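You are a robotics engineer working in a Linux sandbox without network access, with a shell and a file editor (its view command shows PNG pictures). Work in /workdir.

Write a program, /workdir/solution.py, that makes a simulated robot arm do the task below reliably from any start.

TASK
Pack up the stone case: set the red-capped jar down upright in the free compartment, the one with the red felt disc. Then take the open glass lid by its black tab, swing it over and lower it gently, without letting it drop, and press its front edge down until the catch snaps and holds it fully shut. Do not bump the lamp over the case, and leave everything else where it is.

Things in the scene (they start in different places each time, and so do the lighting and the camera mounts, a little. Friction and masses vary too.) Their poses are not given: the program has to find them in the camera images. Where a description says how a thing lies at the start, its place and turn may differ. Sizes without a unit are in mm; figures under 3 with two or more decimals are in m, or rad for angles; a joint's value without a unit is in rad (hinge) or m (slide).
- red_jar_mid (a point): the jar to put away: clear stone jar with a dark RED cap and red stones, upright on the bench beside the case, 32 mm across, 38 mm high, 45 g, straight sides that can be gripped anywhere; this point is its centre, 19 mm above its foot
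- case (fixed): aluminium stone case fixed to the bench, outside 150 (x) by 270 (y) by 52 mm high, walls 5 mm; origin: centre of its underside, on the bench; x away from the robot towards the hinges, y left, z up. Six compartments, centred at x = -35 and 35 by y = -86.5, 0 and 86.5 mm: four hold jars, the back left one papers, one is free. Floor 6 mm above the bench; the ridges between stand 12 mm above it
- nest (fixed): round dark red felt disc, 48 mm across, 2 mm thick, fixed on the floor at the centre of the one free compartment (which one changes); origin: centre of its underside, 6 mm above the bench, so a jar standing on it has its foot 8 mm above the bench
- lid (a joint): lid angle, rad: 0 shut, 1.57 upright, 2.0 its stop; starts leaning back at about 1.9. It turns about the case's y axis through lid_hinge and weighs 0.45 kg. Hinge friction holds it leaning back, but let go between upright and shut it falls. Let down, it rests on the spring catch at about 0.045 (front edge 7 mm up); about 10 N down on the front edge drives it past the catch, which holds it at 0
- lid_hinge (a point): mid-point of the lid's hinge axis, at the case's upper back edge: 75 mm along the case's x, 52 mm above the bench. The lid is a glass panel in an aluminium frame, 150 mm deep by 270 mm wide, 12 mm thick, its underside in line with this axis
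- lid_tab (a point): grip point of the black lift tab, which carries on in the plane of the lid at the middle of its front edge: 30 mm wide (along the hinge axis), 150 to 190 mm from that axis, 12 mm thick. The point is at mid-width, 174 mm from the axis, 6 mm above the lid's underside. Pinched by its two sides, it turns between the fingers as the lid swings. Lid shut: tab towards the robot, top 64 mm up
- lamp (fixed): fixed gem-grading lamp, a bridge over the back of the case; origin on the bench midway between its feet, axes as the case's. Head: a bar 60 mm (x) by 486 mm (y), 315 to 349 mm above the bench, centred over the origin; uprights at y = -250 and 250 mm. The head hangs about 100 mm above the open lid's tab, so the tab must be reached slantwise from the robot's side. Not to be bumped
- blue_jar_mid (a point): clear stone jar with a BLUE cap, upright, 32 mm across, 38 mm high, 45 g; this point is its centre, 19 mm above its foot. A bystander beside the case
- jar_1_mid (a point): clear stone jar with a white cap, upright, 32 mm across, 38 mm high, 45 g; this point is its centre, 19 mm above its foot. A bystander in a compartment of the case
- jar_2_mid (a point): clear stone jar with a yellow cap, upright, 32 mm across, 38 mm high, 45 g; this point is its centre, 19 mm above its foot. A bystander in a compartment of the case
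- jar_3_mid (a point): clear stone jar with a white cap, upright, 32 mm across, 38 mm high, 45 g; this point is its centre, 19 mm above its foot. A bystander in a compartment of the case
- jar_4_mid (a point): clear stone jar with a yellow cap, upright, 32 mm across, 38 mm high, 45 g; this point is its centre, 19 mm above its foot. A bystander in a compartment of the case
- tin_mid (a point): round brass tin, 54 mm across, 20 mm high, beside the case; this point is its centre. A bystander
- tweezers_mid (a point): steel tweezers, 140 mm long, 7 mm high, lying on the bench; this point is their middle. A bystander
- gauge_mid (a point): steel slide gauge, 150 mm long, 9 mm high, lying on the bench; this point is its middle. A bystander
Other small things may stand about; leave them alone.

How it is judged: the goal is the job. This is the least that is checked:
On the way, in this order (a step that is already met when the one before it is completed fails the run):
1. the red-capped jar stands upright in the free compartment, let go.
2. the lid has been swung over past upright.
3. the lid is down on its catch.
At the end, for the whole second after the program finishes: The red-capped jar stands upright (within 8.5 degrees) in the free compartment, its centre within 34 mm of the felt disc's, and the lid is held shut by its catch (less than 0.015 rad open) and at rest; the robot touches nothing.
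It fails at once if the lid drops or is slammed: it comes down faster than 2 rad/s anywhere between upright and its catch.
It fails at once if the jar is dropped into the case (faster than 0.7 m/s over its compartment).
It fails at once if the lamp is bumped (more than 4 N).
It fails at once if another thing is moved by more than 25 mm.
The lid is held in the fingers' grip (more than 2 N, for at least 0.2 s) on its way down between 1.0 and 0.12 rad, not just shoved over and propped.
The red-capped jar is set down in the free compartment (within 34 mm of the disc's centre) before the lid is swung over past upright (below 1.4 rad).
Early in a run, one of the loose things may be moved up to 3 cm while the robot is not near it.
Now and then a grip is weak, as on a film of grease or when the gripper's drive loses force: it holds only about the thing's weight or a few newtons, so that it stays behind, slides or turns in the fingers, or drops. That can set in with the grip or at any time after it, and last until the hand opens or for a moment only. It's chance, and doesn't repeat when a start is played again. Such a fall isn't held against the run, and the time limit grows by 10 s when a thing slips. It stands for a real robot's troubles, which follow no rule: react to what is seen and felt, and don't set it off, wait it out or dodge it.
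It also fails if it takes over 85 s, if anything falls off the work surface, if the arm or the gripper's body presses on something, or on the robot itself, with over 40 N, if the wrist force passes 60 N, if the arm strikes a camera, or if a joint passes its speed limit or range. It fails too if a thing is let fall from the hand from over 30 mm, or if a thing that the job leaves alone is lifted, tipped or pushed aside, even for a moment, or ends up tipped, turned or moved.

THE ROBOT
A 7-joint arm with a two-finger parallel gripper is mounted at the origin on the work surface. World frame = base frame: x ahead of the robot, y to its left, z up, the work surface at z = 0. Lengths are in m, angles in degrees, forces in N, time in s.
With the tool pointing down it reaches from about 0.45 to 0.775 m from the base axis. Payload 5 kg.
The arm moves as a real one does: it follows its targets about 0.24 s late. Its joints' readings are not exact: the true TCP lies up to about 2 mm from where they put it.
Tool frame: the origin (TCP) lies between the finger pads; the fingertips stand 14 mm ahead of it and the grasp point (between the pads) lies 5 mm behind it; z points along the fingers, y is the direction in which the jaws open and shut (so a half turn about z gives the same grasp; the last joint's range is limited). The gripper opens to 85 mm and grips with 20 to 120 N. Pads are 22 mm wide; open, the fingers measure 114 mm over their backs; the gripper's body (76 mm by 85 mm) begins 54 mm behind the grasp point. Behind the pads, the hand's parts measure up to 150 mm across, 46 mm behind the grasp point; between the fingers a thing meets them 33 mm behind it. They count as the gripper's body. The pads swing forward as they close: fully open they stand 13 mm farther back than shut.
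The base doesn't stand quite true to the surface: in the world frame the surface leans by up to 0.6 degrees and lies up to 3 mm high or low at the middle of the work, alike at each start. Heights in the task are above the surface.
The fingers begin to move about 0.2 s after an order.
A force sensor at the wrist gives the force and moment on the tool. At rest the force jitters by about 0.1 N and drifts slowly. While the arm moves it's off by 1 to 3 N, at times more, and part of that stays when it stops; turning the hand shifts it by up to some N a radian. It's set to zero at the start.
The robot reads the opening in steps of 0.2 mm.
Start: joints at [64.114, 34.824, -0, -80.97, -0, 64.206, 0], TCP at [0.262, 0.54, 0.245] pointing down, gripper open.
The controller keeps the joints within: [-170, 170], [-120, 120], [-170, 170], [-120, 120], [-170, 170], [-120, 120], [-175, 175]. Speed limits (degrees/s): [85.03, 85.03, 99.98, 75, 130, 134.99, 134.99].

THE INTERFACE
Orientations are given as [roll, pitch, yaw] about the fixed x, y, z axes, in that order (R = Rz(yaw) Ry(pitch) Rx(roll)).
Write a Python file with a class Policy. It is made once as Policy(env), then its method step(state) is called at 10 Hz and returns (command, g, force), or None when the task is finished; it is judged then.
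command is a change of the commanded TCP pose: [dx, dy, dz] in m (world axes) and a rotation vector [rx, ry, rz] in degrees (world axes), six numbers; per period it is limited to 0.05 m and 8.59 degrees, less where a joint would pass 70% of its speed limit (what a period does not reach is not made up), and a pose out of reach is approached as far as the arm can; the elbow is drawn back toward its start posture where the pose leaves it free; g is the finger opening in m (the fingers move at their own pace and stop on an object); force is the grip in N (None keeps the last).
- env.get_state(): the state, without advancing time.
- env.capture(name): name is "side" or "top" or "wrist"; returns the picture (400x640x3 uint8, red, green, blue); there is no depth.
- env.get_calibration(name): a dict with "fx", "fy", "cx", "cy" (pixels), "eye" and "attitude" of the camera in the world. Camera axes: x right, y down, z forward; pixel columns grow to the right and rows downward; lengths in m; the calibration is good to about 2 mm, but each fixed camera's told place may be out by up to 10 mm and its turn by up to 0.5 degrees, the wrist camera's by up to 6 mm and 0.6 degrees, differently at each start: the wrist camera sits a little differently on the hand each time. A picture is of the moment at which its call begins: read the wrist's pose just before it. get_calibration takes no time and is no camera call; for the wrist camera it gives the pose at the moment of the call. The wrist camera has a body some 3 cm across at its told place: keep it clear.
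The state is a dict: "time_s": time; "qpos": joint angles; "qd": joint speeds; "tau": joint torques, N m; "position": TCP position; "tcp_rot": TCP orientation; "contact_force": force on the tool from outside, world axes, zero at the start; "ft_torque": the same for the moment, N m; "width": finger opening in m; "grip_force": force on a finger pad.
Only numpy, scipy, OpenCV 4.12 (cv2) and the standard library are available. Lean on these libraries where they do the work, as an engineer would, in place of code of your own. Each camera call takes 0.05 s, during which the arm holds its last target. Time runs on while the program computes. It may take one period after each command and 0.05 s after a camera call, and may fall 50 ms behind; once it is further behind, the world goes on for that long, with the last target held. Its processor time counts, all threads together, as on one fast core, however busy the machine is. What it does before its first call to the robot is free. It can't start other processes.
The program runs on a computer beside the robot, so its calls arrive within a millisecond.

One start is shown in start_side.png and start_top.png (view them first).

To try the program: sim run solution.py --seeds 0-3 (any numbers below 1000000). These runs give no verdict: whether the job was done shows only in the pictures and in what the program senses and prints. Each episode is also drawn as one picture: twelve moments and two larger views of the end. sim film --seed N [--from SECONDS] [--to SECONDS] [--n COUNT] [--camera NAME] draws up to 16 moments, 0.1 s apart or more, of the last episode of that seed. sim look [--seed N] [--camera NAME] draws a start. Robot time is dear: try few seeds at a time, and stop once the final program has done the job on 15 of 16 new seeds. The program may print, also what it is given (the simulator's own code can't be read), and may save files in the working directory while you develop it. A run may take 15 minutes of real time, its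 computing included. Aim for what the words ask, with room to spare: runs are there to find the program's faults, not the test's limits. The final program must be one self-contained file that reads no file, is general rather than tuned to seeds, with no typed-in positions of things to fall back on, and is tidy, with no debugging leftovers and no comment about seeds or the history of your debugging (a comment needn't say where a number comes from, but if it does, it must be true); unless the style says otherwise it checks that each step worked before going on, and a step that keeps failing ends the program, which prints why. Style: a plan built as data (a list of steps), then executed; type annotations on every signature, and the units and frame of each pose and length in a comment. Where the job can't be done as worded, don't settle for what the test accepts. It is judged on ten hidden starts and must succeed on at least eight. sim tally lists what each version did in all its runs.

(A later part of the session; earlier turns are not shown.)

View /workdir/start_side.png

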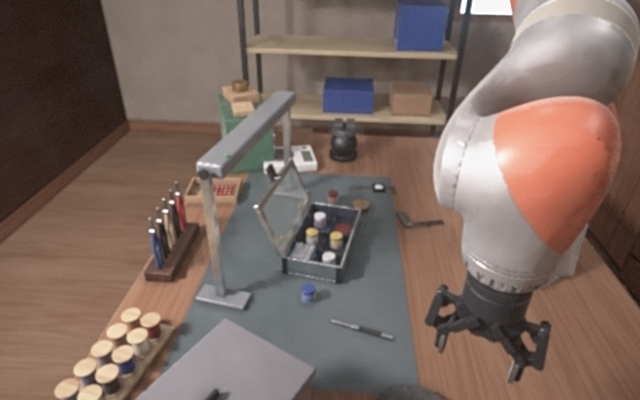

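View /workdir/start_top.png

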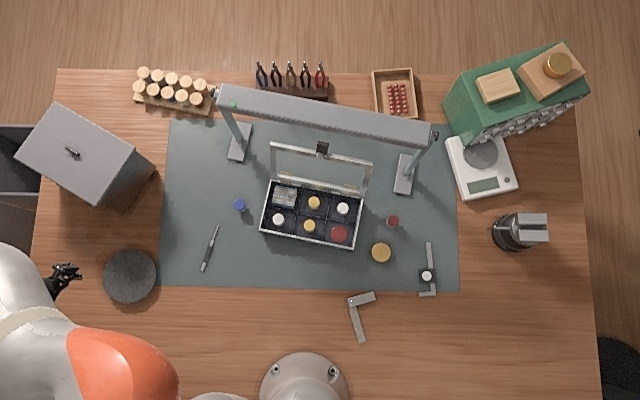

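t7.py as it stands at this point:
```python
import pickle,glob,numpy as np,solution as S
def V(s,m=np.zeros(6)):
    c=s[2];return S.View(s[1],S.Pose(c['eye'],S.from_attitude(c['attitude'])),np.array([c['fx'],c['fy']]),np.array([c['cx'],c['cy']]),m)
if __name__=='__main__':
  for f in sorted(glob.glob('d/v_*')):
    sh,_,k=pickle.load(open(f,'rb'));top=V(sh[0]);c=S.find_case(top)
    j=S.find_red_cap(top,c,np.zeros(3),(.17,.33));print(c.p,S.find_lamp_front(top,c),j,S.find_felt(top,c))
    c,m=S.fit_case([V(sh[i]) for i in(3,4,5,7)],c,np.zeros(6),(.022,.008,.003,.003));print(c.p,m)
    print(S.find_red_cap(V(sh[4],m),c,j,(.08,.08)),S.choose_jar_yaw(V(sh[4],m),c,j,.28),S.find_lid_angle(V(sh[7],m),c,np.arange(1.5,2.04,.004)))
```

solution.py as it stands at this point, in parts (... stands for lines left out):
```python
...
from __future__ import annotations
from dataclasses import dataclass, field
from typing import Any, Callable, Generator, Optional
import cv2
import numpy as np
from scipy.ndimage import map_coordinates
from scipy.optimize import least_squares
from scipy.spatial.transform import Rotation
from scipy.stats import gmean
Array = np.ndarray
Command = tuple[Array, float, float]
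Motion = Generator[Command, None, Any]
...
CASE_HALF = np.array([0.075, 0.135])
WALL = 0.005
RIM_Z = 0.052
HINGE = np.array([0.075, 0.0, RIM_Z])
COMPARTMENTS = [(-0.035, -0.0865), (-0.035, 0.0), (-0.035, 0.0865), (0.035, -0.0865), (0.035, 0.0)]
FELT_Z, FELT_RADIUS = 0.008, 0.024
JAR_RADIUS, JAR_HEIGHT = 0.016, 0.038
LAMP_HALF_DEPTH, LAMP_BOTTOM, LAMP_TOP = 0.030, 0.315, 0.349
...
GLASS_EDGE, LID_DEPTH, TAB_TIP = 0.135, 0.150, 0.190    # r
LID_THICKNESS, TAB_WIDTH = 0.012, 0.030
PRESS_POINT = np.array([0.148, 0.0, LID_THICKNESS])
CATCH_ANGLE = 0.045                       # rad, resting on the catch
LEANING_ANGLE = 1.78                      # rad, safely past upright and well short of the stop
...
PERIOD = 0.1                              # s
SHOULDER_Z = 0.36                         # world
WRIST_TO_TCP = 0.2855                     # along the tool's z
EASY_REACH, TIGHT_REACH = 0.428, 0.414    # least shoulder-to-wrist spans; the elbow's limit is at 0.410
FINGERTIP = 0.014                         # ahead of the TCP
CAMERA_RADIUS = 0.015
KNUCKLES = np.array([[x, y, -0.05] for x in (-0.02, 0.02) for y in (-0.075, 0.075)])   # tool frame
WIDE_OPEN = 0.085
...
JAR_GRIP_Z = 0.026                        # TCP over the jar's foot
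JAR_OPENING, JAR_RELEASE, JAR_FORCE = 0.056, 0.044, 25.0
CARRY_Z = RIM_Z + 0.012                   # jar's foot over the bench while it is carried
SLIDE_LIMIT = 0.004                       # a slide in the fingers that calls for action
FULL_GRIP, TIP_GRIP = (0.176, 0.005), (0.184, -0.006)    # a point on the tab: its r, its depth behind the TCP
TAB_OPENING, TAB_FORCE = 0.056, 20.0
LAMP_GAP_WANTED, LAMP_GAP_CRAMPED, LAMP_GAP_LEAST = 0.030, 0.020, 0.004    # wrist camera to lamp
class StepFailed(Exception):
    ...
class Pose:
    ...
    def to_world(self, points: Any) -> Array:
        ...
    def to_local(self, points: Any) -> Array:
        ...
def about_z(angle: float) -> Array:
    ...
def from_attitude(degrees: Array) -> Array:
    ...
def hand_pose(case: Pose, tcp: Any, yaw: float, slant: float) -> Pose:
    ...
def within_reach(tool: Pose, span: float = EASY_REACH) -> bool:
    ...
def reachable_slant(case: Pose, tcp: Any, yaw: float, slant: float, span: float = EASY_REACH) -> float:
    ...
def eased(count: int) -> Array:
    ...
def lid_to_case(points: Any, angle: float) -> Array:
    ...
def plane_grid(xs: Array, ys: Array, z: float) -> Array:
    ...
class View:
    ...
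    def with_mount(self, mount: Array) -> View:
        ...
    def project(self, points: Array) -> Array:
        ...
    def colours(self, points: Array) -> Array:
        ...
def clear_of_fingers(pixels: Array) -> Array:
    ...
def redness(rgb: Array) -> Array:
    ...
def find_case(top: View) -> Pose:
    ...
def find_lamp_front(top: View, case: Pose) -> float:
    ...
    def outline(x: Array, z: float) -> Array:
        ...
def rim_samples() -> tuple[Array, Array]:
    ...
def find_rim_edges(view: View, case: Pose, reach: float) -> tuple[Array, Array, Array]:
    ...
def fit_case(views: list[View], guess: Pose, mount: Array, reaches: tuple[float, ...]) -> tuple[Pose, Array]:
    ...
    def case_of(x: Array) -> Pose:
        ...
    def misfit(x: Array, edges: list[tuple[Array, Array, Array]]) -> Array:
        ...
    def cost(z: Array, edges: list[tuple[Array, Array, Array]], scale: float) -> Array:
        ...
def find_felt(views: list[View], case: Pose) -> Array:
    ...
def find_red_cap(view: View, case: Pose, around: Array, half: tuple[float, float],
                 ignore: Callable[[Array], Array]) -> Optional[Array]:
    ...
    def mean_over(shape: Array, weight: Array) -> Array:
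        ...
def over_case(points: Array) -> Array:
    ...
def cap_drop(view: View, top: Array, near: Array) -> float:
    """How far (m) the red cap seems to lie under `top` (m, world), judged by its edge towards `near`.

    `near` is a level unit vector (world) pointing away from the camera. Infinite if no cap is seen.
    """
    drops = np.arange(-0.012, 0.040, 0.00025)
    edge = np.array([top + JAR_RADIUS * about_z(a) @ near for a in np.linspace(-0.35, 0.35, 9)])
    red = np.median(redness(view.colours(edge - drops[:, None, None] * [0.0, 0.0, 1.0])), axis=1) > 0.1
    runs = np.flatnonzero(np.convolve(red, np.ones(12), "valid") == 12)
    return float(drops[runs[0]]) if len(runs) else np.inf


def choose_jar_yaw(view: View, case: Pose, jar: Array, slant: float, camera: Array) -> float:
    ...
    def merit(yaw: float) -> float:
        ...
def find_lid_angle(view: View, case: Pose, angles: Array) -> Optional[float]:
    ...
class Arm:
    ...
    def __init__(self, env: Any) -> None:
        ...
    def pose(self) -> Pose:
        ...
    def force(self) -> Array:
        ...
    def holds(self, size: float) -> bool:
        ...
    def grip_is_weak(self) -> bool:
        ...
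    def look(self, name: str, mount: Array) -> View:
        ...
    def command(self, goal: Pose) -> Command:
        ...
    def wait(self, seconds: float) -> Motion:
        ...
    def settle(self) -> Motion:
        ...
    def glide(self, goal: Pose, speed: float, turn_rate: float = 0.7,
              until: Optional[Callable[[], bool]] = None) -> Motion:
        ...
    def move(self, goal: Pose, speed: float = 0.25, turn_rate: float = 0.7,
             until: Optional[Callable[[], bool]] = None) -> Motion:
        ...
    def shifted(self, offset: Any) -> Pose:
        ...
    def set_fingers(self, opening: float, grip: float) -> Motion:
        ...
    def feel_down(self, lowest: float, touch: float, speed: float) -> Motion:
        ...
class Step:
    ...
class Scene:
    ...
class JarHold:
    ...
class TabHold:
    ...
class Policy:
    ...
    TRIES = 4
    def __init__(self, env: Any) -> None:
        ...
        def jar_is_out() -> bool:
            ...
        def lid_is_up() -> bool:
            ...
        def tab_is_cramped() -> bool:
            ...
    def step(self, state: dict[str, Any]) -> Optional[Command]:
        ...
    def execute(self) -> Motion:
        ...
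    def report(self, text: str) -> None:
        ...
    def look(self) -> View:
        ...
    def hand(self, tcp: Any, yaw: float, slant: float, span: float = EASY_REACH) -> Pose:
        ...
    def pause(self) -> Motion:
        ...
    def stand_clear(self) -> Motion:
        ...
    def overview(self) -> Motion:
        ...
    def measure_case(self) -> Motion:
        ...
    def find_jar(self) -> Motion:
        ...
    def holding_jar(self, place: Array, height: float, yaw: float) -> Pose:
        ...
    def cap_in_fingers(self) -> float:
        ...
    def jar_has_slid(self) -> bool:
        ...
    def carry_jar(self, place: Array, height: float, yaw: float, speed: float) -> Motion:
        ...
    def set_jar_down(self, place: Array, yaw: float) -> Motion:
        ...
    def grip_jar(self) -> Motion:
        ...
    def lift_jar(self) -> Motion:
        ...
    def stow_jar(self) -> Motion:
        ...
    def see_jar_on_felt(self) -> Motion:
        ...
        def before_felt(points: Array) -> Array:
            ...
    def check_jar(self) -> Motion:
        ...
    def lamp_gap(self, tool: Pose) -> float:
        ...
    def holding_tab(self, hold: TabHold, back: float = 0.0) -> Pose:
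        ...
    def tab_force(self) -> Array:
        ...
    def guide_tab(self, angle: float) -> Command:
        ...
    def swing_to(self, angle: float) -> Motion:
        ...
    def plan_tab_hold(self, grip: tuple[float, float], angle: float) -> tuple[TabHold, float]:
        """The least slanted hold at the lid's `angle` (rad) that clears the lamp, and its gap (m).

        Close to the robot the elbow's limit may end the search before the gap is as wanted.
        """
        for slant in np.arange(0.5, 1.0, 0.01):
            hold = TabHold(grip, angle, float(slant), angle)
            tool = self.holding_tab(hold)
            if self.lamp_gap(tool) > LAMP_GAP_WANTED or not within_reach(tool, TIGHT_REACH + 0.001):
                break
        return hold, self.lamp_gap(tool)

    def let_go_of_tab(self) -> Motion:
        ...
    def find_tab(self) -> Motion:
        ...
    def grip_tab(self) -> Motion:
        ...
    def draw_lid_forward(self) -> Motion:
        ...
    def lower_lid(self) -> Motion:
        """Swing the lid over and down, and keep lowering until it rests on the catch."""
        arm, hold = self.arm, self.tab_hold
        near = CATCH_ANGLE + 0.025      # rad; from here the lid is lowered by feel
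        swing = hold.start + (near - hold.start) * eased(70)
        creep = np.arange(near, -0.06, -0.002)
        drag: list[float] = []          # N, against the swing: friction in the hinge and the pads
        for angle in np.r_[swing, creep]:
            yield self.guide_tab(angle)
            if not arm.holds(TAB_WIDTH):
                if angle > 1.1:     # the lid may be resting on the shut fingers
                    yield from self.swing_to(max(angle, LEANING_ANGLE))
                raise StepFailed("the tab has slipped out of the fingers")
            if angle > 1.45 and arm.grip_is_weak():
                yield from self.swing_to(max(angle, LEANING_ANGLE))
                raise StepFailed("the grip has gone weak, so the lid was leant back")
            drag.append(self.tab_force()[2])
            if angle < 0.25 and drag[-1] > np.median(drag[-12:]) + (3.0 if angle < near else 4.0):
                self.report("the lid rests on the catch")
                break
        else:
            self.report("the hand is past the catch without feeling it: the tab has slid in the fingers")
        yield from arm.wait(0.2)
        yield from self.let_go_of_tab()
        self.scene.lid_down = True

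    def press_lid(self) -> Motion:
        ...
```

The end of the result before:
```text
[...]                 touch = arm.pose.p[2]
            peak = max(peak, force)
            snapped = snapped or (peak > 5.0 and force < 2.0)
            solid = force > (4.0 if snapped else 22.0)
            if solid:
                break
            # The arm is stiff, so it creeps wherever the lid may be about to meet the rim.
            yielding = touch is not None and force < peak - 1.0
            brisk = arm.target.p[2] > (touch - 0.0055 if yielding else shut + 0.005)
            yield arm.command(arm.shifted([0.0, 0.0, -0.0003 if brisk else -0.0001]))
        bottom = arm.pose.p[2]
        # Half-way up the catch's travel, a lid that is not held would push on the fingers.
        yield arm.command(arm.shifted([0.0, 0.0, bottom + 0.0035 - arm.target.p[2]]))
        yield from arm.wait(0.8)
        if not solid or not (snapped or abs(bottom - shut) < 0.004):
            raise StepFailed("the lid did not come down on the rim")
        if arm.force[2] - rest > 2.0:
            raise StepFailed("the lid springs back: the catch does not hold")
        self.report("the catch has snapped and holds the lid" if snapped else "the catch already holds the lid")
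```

```bash
cd /workdir; python3 - <<'E'
s=open('solution.py').read()
def sub(a,b):
    global s
    assert a in s,a
    s=s.replace(a,b)
sub("+ (3.0 if angle < near else 4.0):","+ 5.0:")
sub("np.arange(0.5, 1.0, 0.01)","np.arange(0.7, 1.0, 0.01)")
sub('''axis=1) > 0.1
    runs = np.flatnonzero(np.convolve(red, np.ones(12), "valid") == 12)''','''axis=1)
    runs = np.flatnonzero(np.convolve(red > max(0.1, 0.5 * red.max()), np.ones(12), "valid") == 12)''')
open('solution.py','w').write(s)
E
cat > t15.py <<'E'
from t7 import *
for f in sorted(glob.glob('d/r_*')):
    sh,log,(p,R,m,felt,jar)=pickle.load(open(f,'rb'));o=[]
    for s in sh:
        st=s[3]
        if .0305<st['width']<.0325 and st['position'][2]<.11:
            T=S.from_attitude(st['tcp_rot']);o.append(S.cap_drop(V(s,m),st['position']+[0,0,.012],np.cross([0,0,-1.],T[:,1]))*1e3)
    print(f,len(o),np.round([o[0],min(o),max(o)],1))
E
python3 t15.py
```

```text
d/r_2744_12638.pkl 28 [5.8 4.  6. ]
d/r_2804_12804.pkl 22 [3.3 2.8 4.5]
d/r_2854_12910.pkl 27 [1.8 1.5 2. ]
d/r_2906_12694.pkl 23 [1.  0.8 2.3]
d/r_2917_12966.pkl 30 [1.3 0.3 2.3]
d/r_2934_12887.pkl 26 [-1.  -4.  -0.7]
d/r_2935_12855.pkl 24 [3.  2.8 3.3]
d/r_2981_12724.pkl 45 [ 3.3 -2.2  3.8]
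d/r_3011_12610.pkl 4 [-0.7 -3.2 -0.7]
d/r_3060_12888.pkl 26 [5.3 4.5 5.8]
d/r_3125_12782.pkl 1 [0. 0. 0.]
d/r_3160_12747.pkl 29 [ 0.8 -1.5  2.5]
d/r_3177_12900.pkl 32 [ 1.3 -1.   1.8]
```

```bash
cd /workdir; sed -i 's/red > max(0.1, 0.5 \* red.max())/red > 0.12/' solution.py; python3 t15.py; sim run solution.py --seeds 200-207 | grep -v ": done"
```

```text
d/r_2744_12638.pkl 28 [5.  3.  5.3]
d/r_2804_12804.pkl 22 [2.3 1.8 3.5]
d/r_2854_12910.pkl 27 [1.5 1.3 1.5]
d/r_2906_12694.pkl 23 [0.5 0.3 2. ]
d/r_2917_12966.pkl 30 [ 0.8 -0.2  2. ]
d/r_2934_12887.pkl 26 [ -1.7 -10.5  -1. ]
d/r_2935_12855.pkl 24 [2.8 2.3 2.8]
d/r_2981_12724.pkl 45 [ 2.8 -4.   3.3]
d/r_3011_12610.pkl 4 [ -1.2 -12.   -1.2]
d/r_3060_12888.pkl 26 [4.5 3.5 5. ]
d/r_3125_12782.pkl 1 [-0.5 -0.5 -0.5]
d/r_3160_12747.pkl 29 [-0.2 -1.7  1.8]
d/r_3177_12900.pkl 32 [ 0.8 -1.7  1. ]
seed 200: ran (54.97 s, 0.42 s of it while the program computed)
  peaks (forces smoothed over 0.04 s; joint_speed as a share of its limit): {'wrist_N': 29.57, 'joint_speed': 0.55}
  printed:
     24.1 s  the jar stands 2 mm from the felt's centre
     27.0 s  the lid stands at 1.88 rad; the camera will pass 33 mm from the lamp
     41.4 s  the lid rests on the catch
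     52.2 s  the catch has snapped and holds the lid
seed 201: ran (55.03 s, 0.47 s of it while the program computed)
  peaks (forces smoothed over 0.04 s; joint_speed as a share of its limit): {'wrist_N': 15.6, 'joint_speed': 0.5}
  printed:
     23.3 s  the jar stands 1 mm from the felt's centre
     25.9 s  the lid stands at 1.94 rad; the camera will pass 30 mm from the lamp
     41.0 s  the lid rests on the catch
     52.2 s  the catch has snapped and holds the lid
seed 202: ran (56.85 s, 0.5 s of it while the program computed)
  peaks (forces smoothed over 0.04 s; joint_speed as a share of its limit): {'wrist_N': 19.05, 'joint_speed': 0.48}
  printed:
     25.1 s  the jar stands 0 mm from the felt's centre
     28.0 s  the lid stands at 1.88 rad; the camera will pass 31 mm from the lamp
     43.1 s  the lid rests on the catch
     54.0 s  the catch has snapped and holds the lid
seed 203: ran (63.13 s, 0.38 s of it while the program computed)
  peaks (forces smoothed over 0.04 s; joint_speed as a share of its limit): {'wrist_N': 14.71, 'joint_speed': 0.46}
  printed:
     23.7 s  the jar stands 1 mm from the felt's centre
     26.1 s  the lid stands at 1.93 rad; the camera will pass 23 mm from the lamp
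     35.8 s  the lid stands at 1.78 rad; the camera will pass 28 mm from the lamp
     50.2 s  the lid rests on the catch
     60.4 s  the catch has snapped and holds the lid
seed 204: ran (55.01 s, 0.41 s of it while the program computed)
  peaks (forces smoothed over 0.04 s; joint_speed as a share of its limit): {'wrist_N': 29.79, 'joint_speed': 0.54}
  printed:
     23.9 s  the jar stands 1 mm from the felt's centre
     26.3 s  the lid stands at 1.95 rad; the camera will pass 30 mm from the lamp
     41.3 s  the lid rests on the catch
     52.2 s  the catch has snapped and holds the lid
seed 205: ran (54.79 s, 0.24 s of it while the program computed)
  peaks (forces smoothed over 0.04 s; joint_speed as a share of its limit): {'wrist_N': 15.61, 'joint_speed': 0.45}
  printed:
     23.5 s  the jar stands 1 mm from the felt's centre
     25.9 s  the lid stands at 1.90 rad; the camera will pass 33 mm from the lamp
     41.1 s  the lid rests on the catch
     52.0 s  the catch has snapped and holds the lid
seed 206: ran (55.26 s, 0.31 s of it while the program computed)
  peaks (forces smoothed over 0.04 s; joint_speed as a share of its limit): {'wrist_N': 29.35, 'joint_speed': 0.53}
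  printed:
     24.0 s  the jar stands 2 mm from the felt's centre
     26.5 s  the lid stands at 1.92 rad; the camera will pass 31 mm from the lamp
     41.5 s  the lid rests on the catch
     52.5 s  the catch has snapped and holds the lid
seed 207: ran (56.36 s, 0.21 s of it while the program computed)
  peaks (forces smoothed over 0.04 s; joint_speed as a share of its limit): {'wrist_N': 15.81, 'joint_speed': 0.42}
  printed:
     24.5 s  the jar stands 1 mm from the felt's centre
     27.0 s  the lid stands at 1.93 rad; the camera will pass 30 mm from the lamp
     42.3 s  the lid rests on the catch
     53.6 s  the catch has snapped and holds the lid
seed 200 drawn, picture: /workdir/pics/film_35_200.png
seed 201 drawn, picture: /workdir/pics/film_35_201.png
seed 202 drawn, picture: /workdir/pics/film_35_202.png
seed 203 drawn, picture: /workdir/pics/film_35_203.png
seed 204 drawn, picture: /workdir/pics/film_35_204.png
seed 205 drawn, picture: /workdir/pics/film_35_205.png
seed 206 drawn, picture: /workdir/pics/film_35_206.png
seed 207 drawn, picture: /workdir/pics/film_35_207.png
8 run
```

```bash
cd /workdir; sim run solution.py --seeds 208-215 | grep -v ": done"; python3 - <<'E'
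import cv2,glob,numpy as np
ims=[]
for s in range(200,216):
    im=cv2.imread(glob.glob(f'pics/film_*_{s}.png')[0])[675:];im=cv2.resize(im,None,fx=.55,fy=.55,interpolation=cv2.INTER_AREA);cv2.putText(im,str(s),(70,18),0,.6,(0,255,0),2);ims.append(im)
ims+=[ims[0]*0]*2
cv2.imwrite('m.png',np.vstack([np.hstack(ims[i:i+3]) for i in range(0,18,3)]))
E
sim tally
```

View /workdir/m.png

```text
seed 208: ran (56.5 s, 0.5 s of it while the program computed)
  peaks (forces smoothed over 0.04 s; joint_speed as a share of its limit): {'wrist_N': 15.93, 'joint_speed': 0.49}
  printed:
     24.8 s  the jar stands 0 mm from the felt's centre
     27.4 s  the lid stands at 1.89 rad; the camera will pass 31 mm from the lamp
     42.5 s  the lid rests on the catch
     53.7 s  the catch has snapped and holds the lid
seed 209: ran (63.3 s, 0.65 s of it while the program computed)
  peaks (forces smoothed over 0.04 s; joint_speed as a share of its limit): {'wrist_N': 19.54, 'joint_speed': 0.44}
  printed:
     23.6 s  the jar stands 1 mm from the felt's centre
     26.0 s  the lid stands at 1.88 rad; the camera will pass 22 mm from the lamp
     35.0 s  the lid stands at 1.78 rad; the camera will pass 19 mm from the lamp
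     49.7 s  the lid rests on the catch
     60.5 s  the catch has snapped and holds the lid
seed 210: ran (56.31 s, 0.36 s of it while the program computed)
  peaks (forces smoothed over 0.04 s; joint_speed as a share of its limit): {'wrist_N': 18.99, 'joint_speed': 0.51}
  printed:
     24.9 s  the jar stands 0 mm from the felt's centre
     27.5 s  the lid stands at 1.93 rad; the camera will pass 31 mm from the lamp
     42.5 s  the lid rests on the catch
     53.5 s  the catch has snapped and holds the lid
seed 211: ran (53.97 s, 0.37 s of it while the program computed)
  peaks (forces smoothed over 0.04 s; joint_speed as a share of its limit): {'wrist_N': 15.45, 'joint_speed': 0.51}
  printed:
     22.8 s  the jar stands 1 mm from the felt's centre
     25.3 s  the lid stands at 1.88 rad; the camera will pass 30 mm from the lamp
     40.3 s  the lid rests on the catch
     51.2 s  the catch has snapped and holds the lid
seed 212: ran (54.66 s, 0.36 s of it while the program computed)
  peaks (forces smoothed over 0.04 s; joint_speed as a share of its limit): {'wrist_N': 18.14, 'joint_speed': 0.51}
  printed:
     23.1 s  the jar stands 1 mm from the felt's centre
     25.7 s  the lid stands at 1.89 rad; the camera will pass 31 mm from the lamp
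     40.8 s  the lid rests on the catch
     51.9 s  the catch has snapped and holds the lid
seed 213: ran (60.99 s, 0.29 s of it while the program computed)
  peaks (forces smoothed over 0.04 s; joint_speed as a share of its limit): {'wrist_N': 15.43, 'joint_speed': 0.49}
  printed:
     12.8 s  the jar has slid 8 mm in the fingers
     13.2 s  lift the jar: the jar has slipped out of the fingers
     29.7 s  the jar stands 1 mm from the felt's centre
     32.3 s  the lid stands at 1.89 rad; the camera will pass 31 mm from the lamp
     47.3 s  the lid rests on the catch
     58.2 s  the catch has snapped and holds the lid
seed 214: ran (55.47 s, 0.27 s of it while the program computed)
  peaks (forces smoothed over 0.04 s; joint_speed as a share of its limit): {'wrist_N': 21.42, 'joint_speed': 0.52}
  printed:
     23.5 s  the jar stands 1 mm from the felt's centre
     26.5 s  the lid stands at 1.91 rad; the camera will pass 30 mm from the lamp
     41.7 s  the lid rests on the catch
     52.7 s  the catch has snapped and holds the lid
seed 215: ran (55.1 s, 0.35 s of it while the program computed)
  peaks (forces smoothed over 0.04 s; joint_speed as a share of its limit): {'wrist_N': 15.92, 'joint_speed': 0.42}
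  printed:
     23.9 s  the jar stands 1 mm from the felt's centre
     26.6 s  the lid stands at 1.95 rad; the camera will pass 30 mm from the lamp
     41.4 s  the lid rests on the catch
     52.3 s  the catch has snapped and holds the lid
seed 208 drawn, picture: /workdir/pics/film_43_208.png
seed 209 drawn, picture: /workdir/pics/film_43_209.png
seed 210 drawn, picture: /workdir/pics/film_43_210.png
seed 211 drawn, picture: /workdir/pics/film_43_211.png
seed 212 drawn, picture: /workdir/pics/film_43_212.png
seed 213 drawn, picture: /workdir/pics/film_43_213.png
seed 214 drawn, picture: /workdir/pics/film_43_214.png
seed 215 drawn, picture: /workdir/pics/film_43_215.png
8 run
versions 1-1: 2 runs
version 2, probe2.py: 3 runs, on seeds 0-2; peak wrist force 1 N, highest fall 0 mm, largest shift of a thing to be left alone 1 mm
version 3, dev.py: 2 runs, on seeds 0-1; peak wrist force 60 N, highest fall 0 mm, largest shift of a thing to be left alone 1 mm
version 4, dev.py: 4 runs, on seeds 2-5; peak wrist force 26 N, highest fall 0 mm, largest shift of a thing to be left alone 1 mm
version 5, dev.py: 4 runs, on seeds 6-9; peak wrist force 30 N, highest fall 0 mm, largest shift of a thing to be left alone 1 mm
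version 6, dev.py: 1 runs, on seeds 10; peak wrist force 26 N, highest fall 0 mm, largest shift of a thing to be left alone 1 mm
version 7, dev.py: 1 runs, on seeds 11; peak wrist force 40 N, highest fall 14 mm, largest shift of a thing to be left alone 1 mm
version 8, dev.py: 1 runs, on seeds 12; peak wrist force 26 N, highest fall 0 mm, largest shift of a thing to be left alone 1 mm
version 9, dev.py: 1 runs, on seeds 7; peak wrist force 8 N, highest fall 0 mm, largest shift of a thing to be left alone 1 mm
version 10, dev.py: 1 runs, on seeds 8; peak wrist force 8 N, highest fall 1 mm, largest shift of a thing to be left alone 1 mm
version 11, solution.py: 6 runs, on seeds 100-105; peak wrist force 26 N, highest fall 0 mm, largest shift of a thing to be left alone 1 mm
version 12, dev.py: 1 runs, on seeds 102; peak wrist force 24 N, highest fall 0 mm, largest shift of a thing to be left alone 1 mm
version 13, solution.py as it stands: 16 runs, on seeds 200-215; peak wrist force 30 N, highest fall 0 mm, largest shift of a thing to be left alone 1 mm
```

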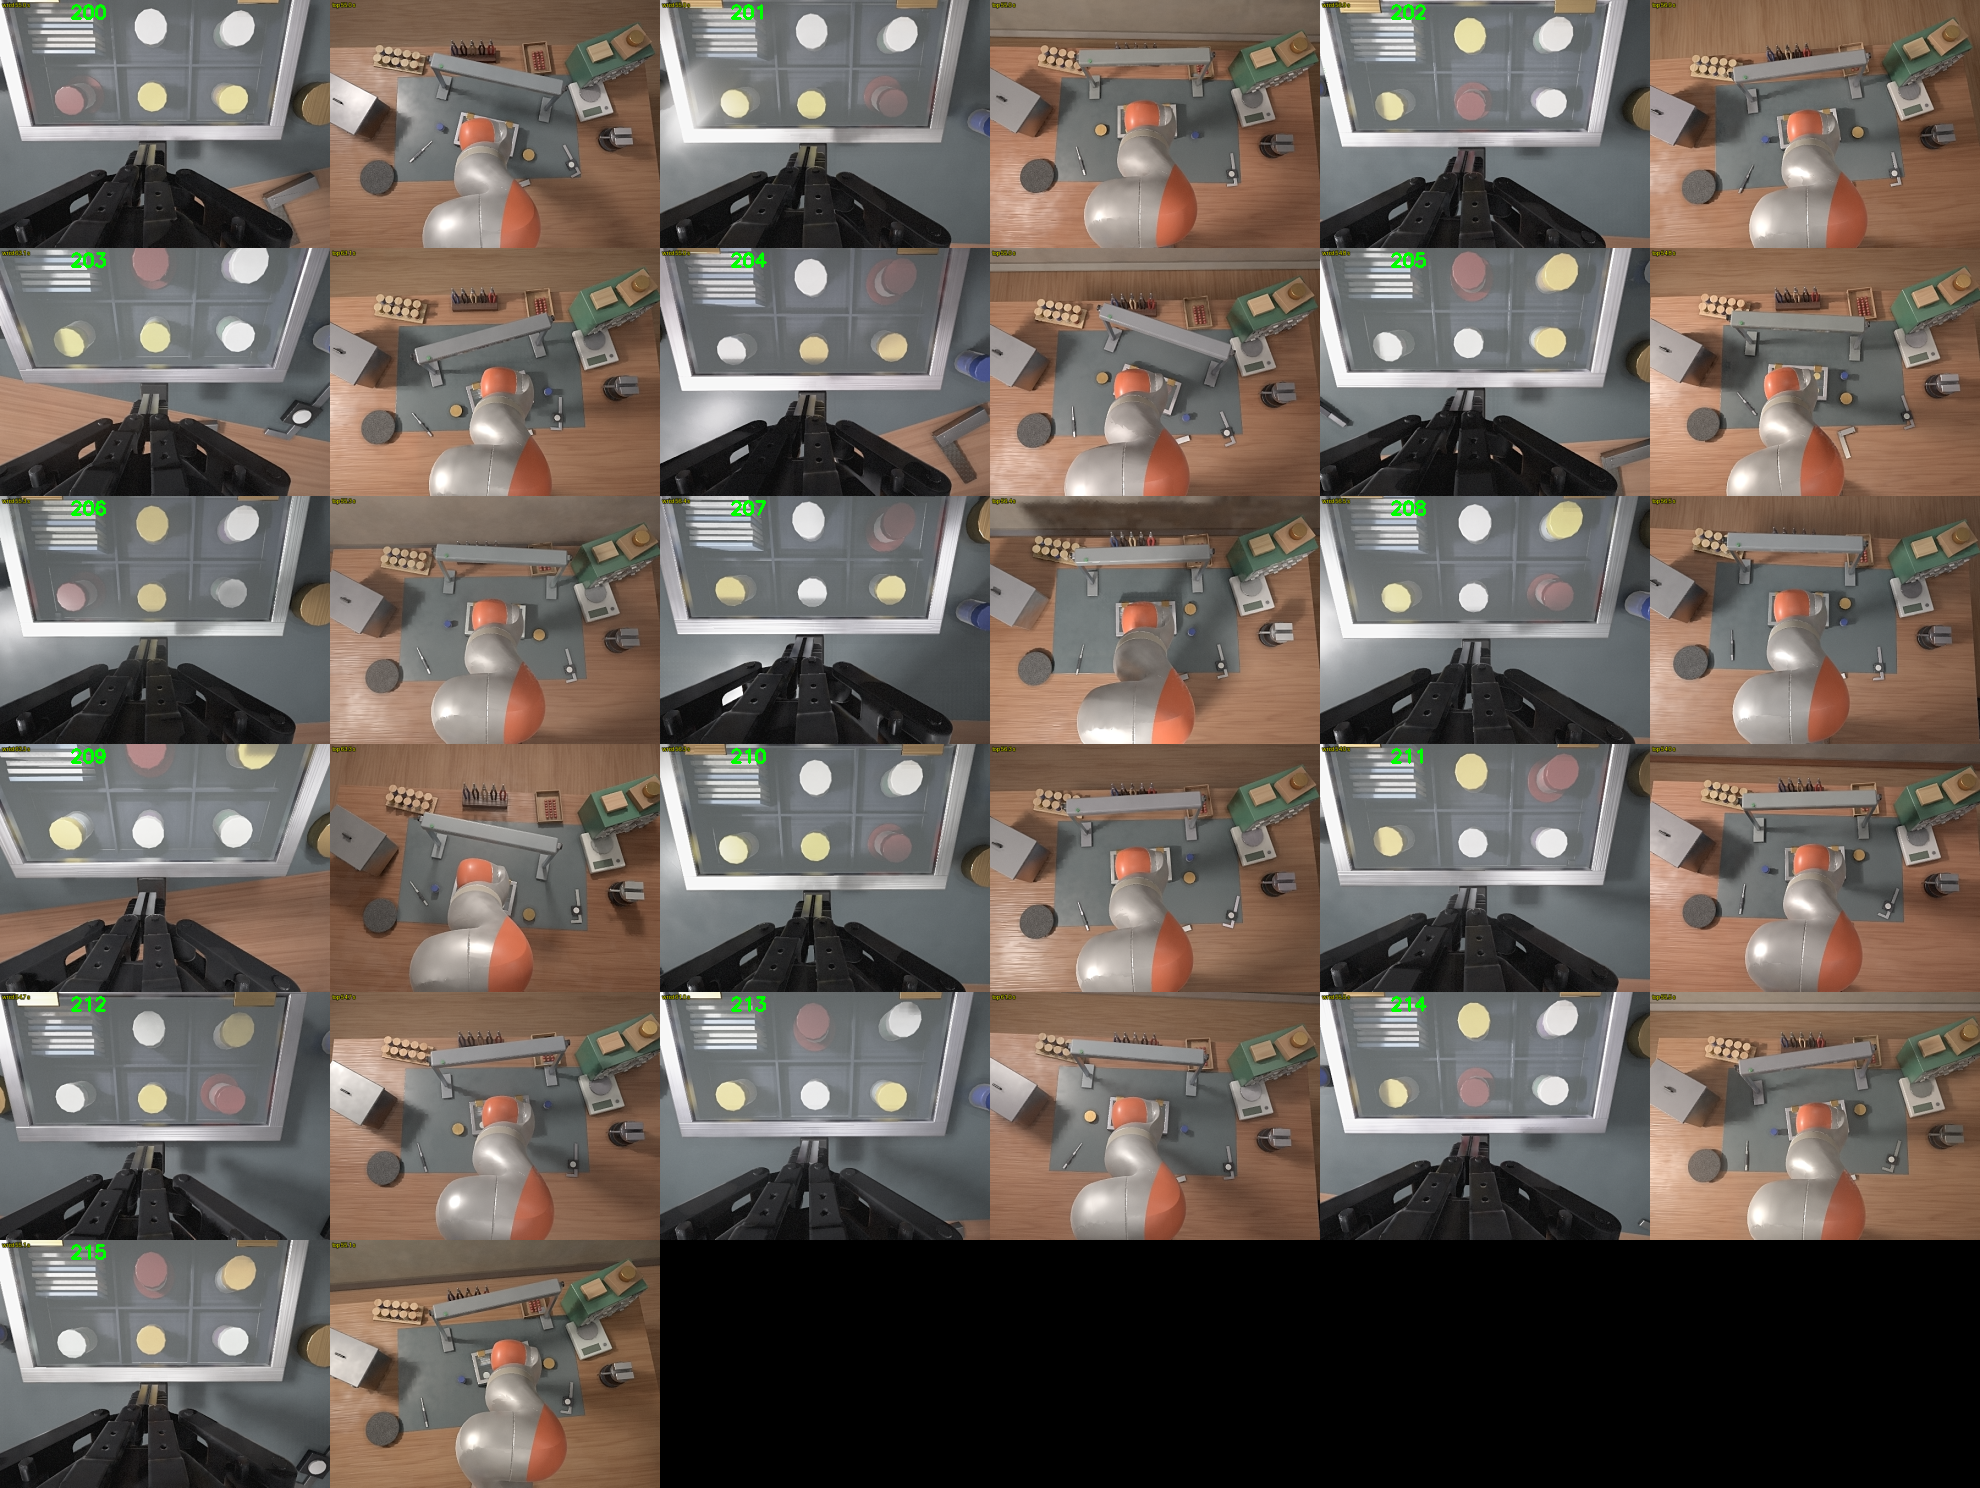

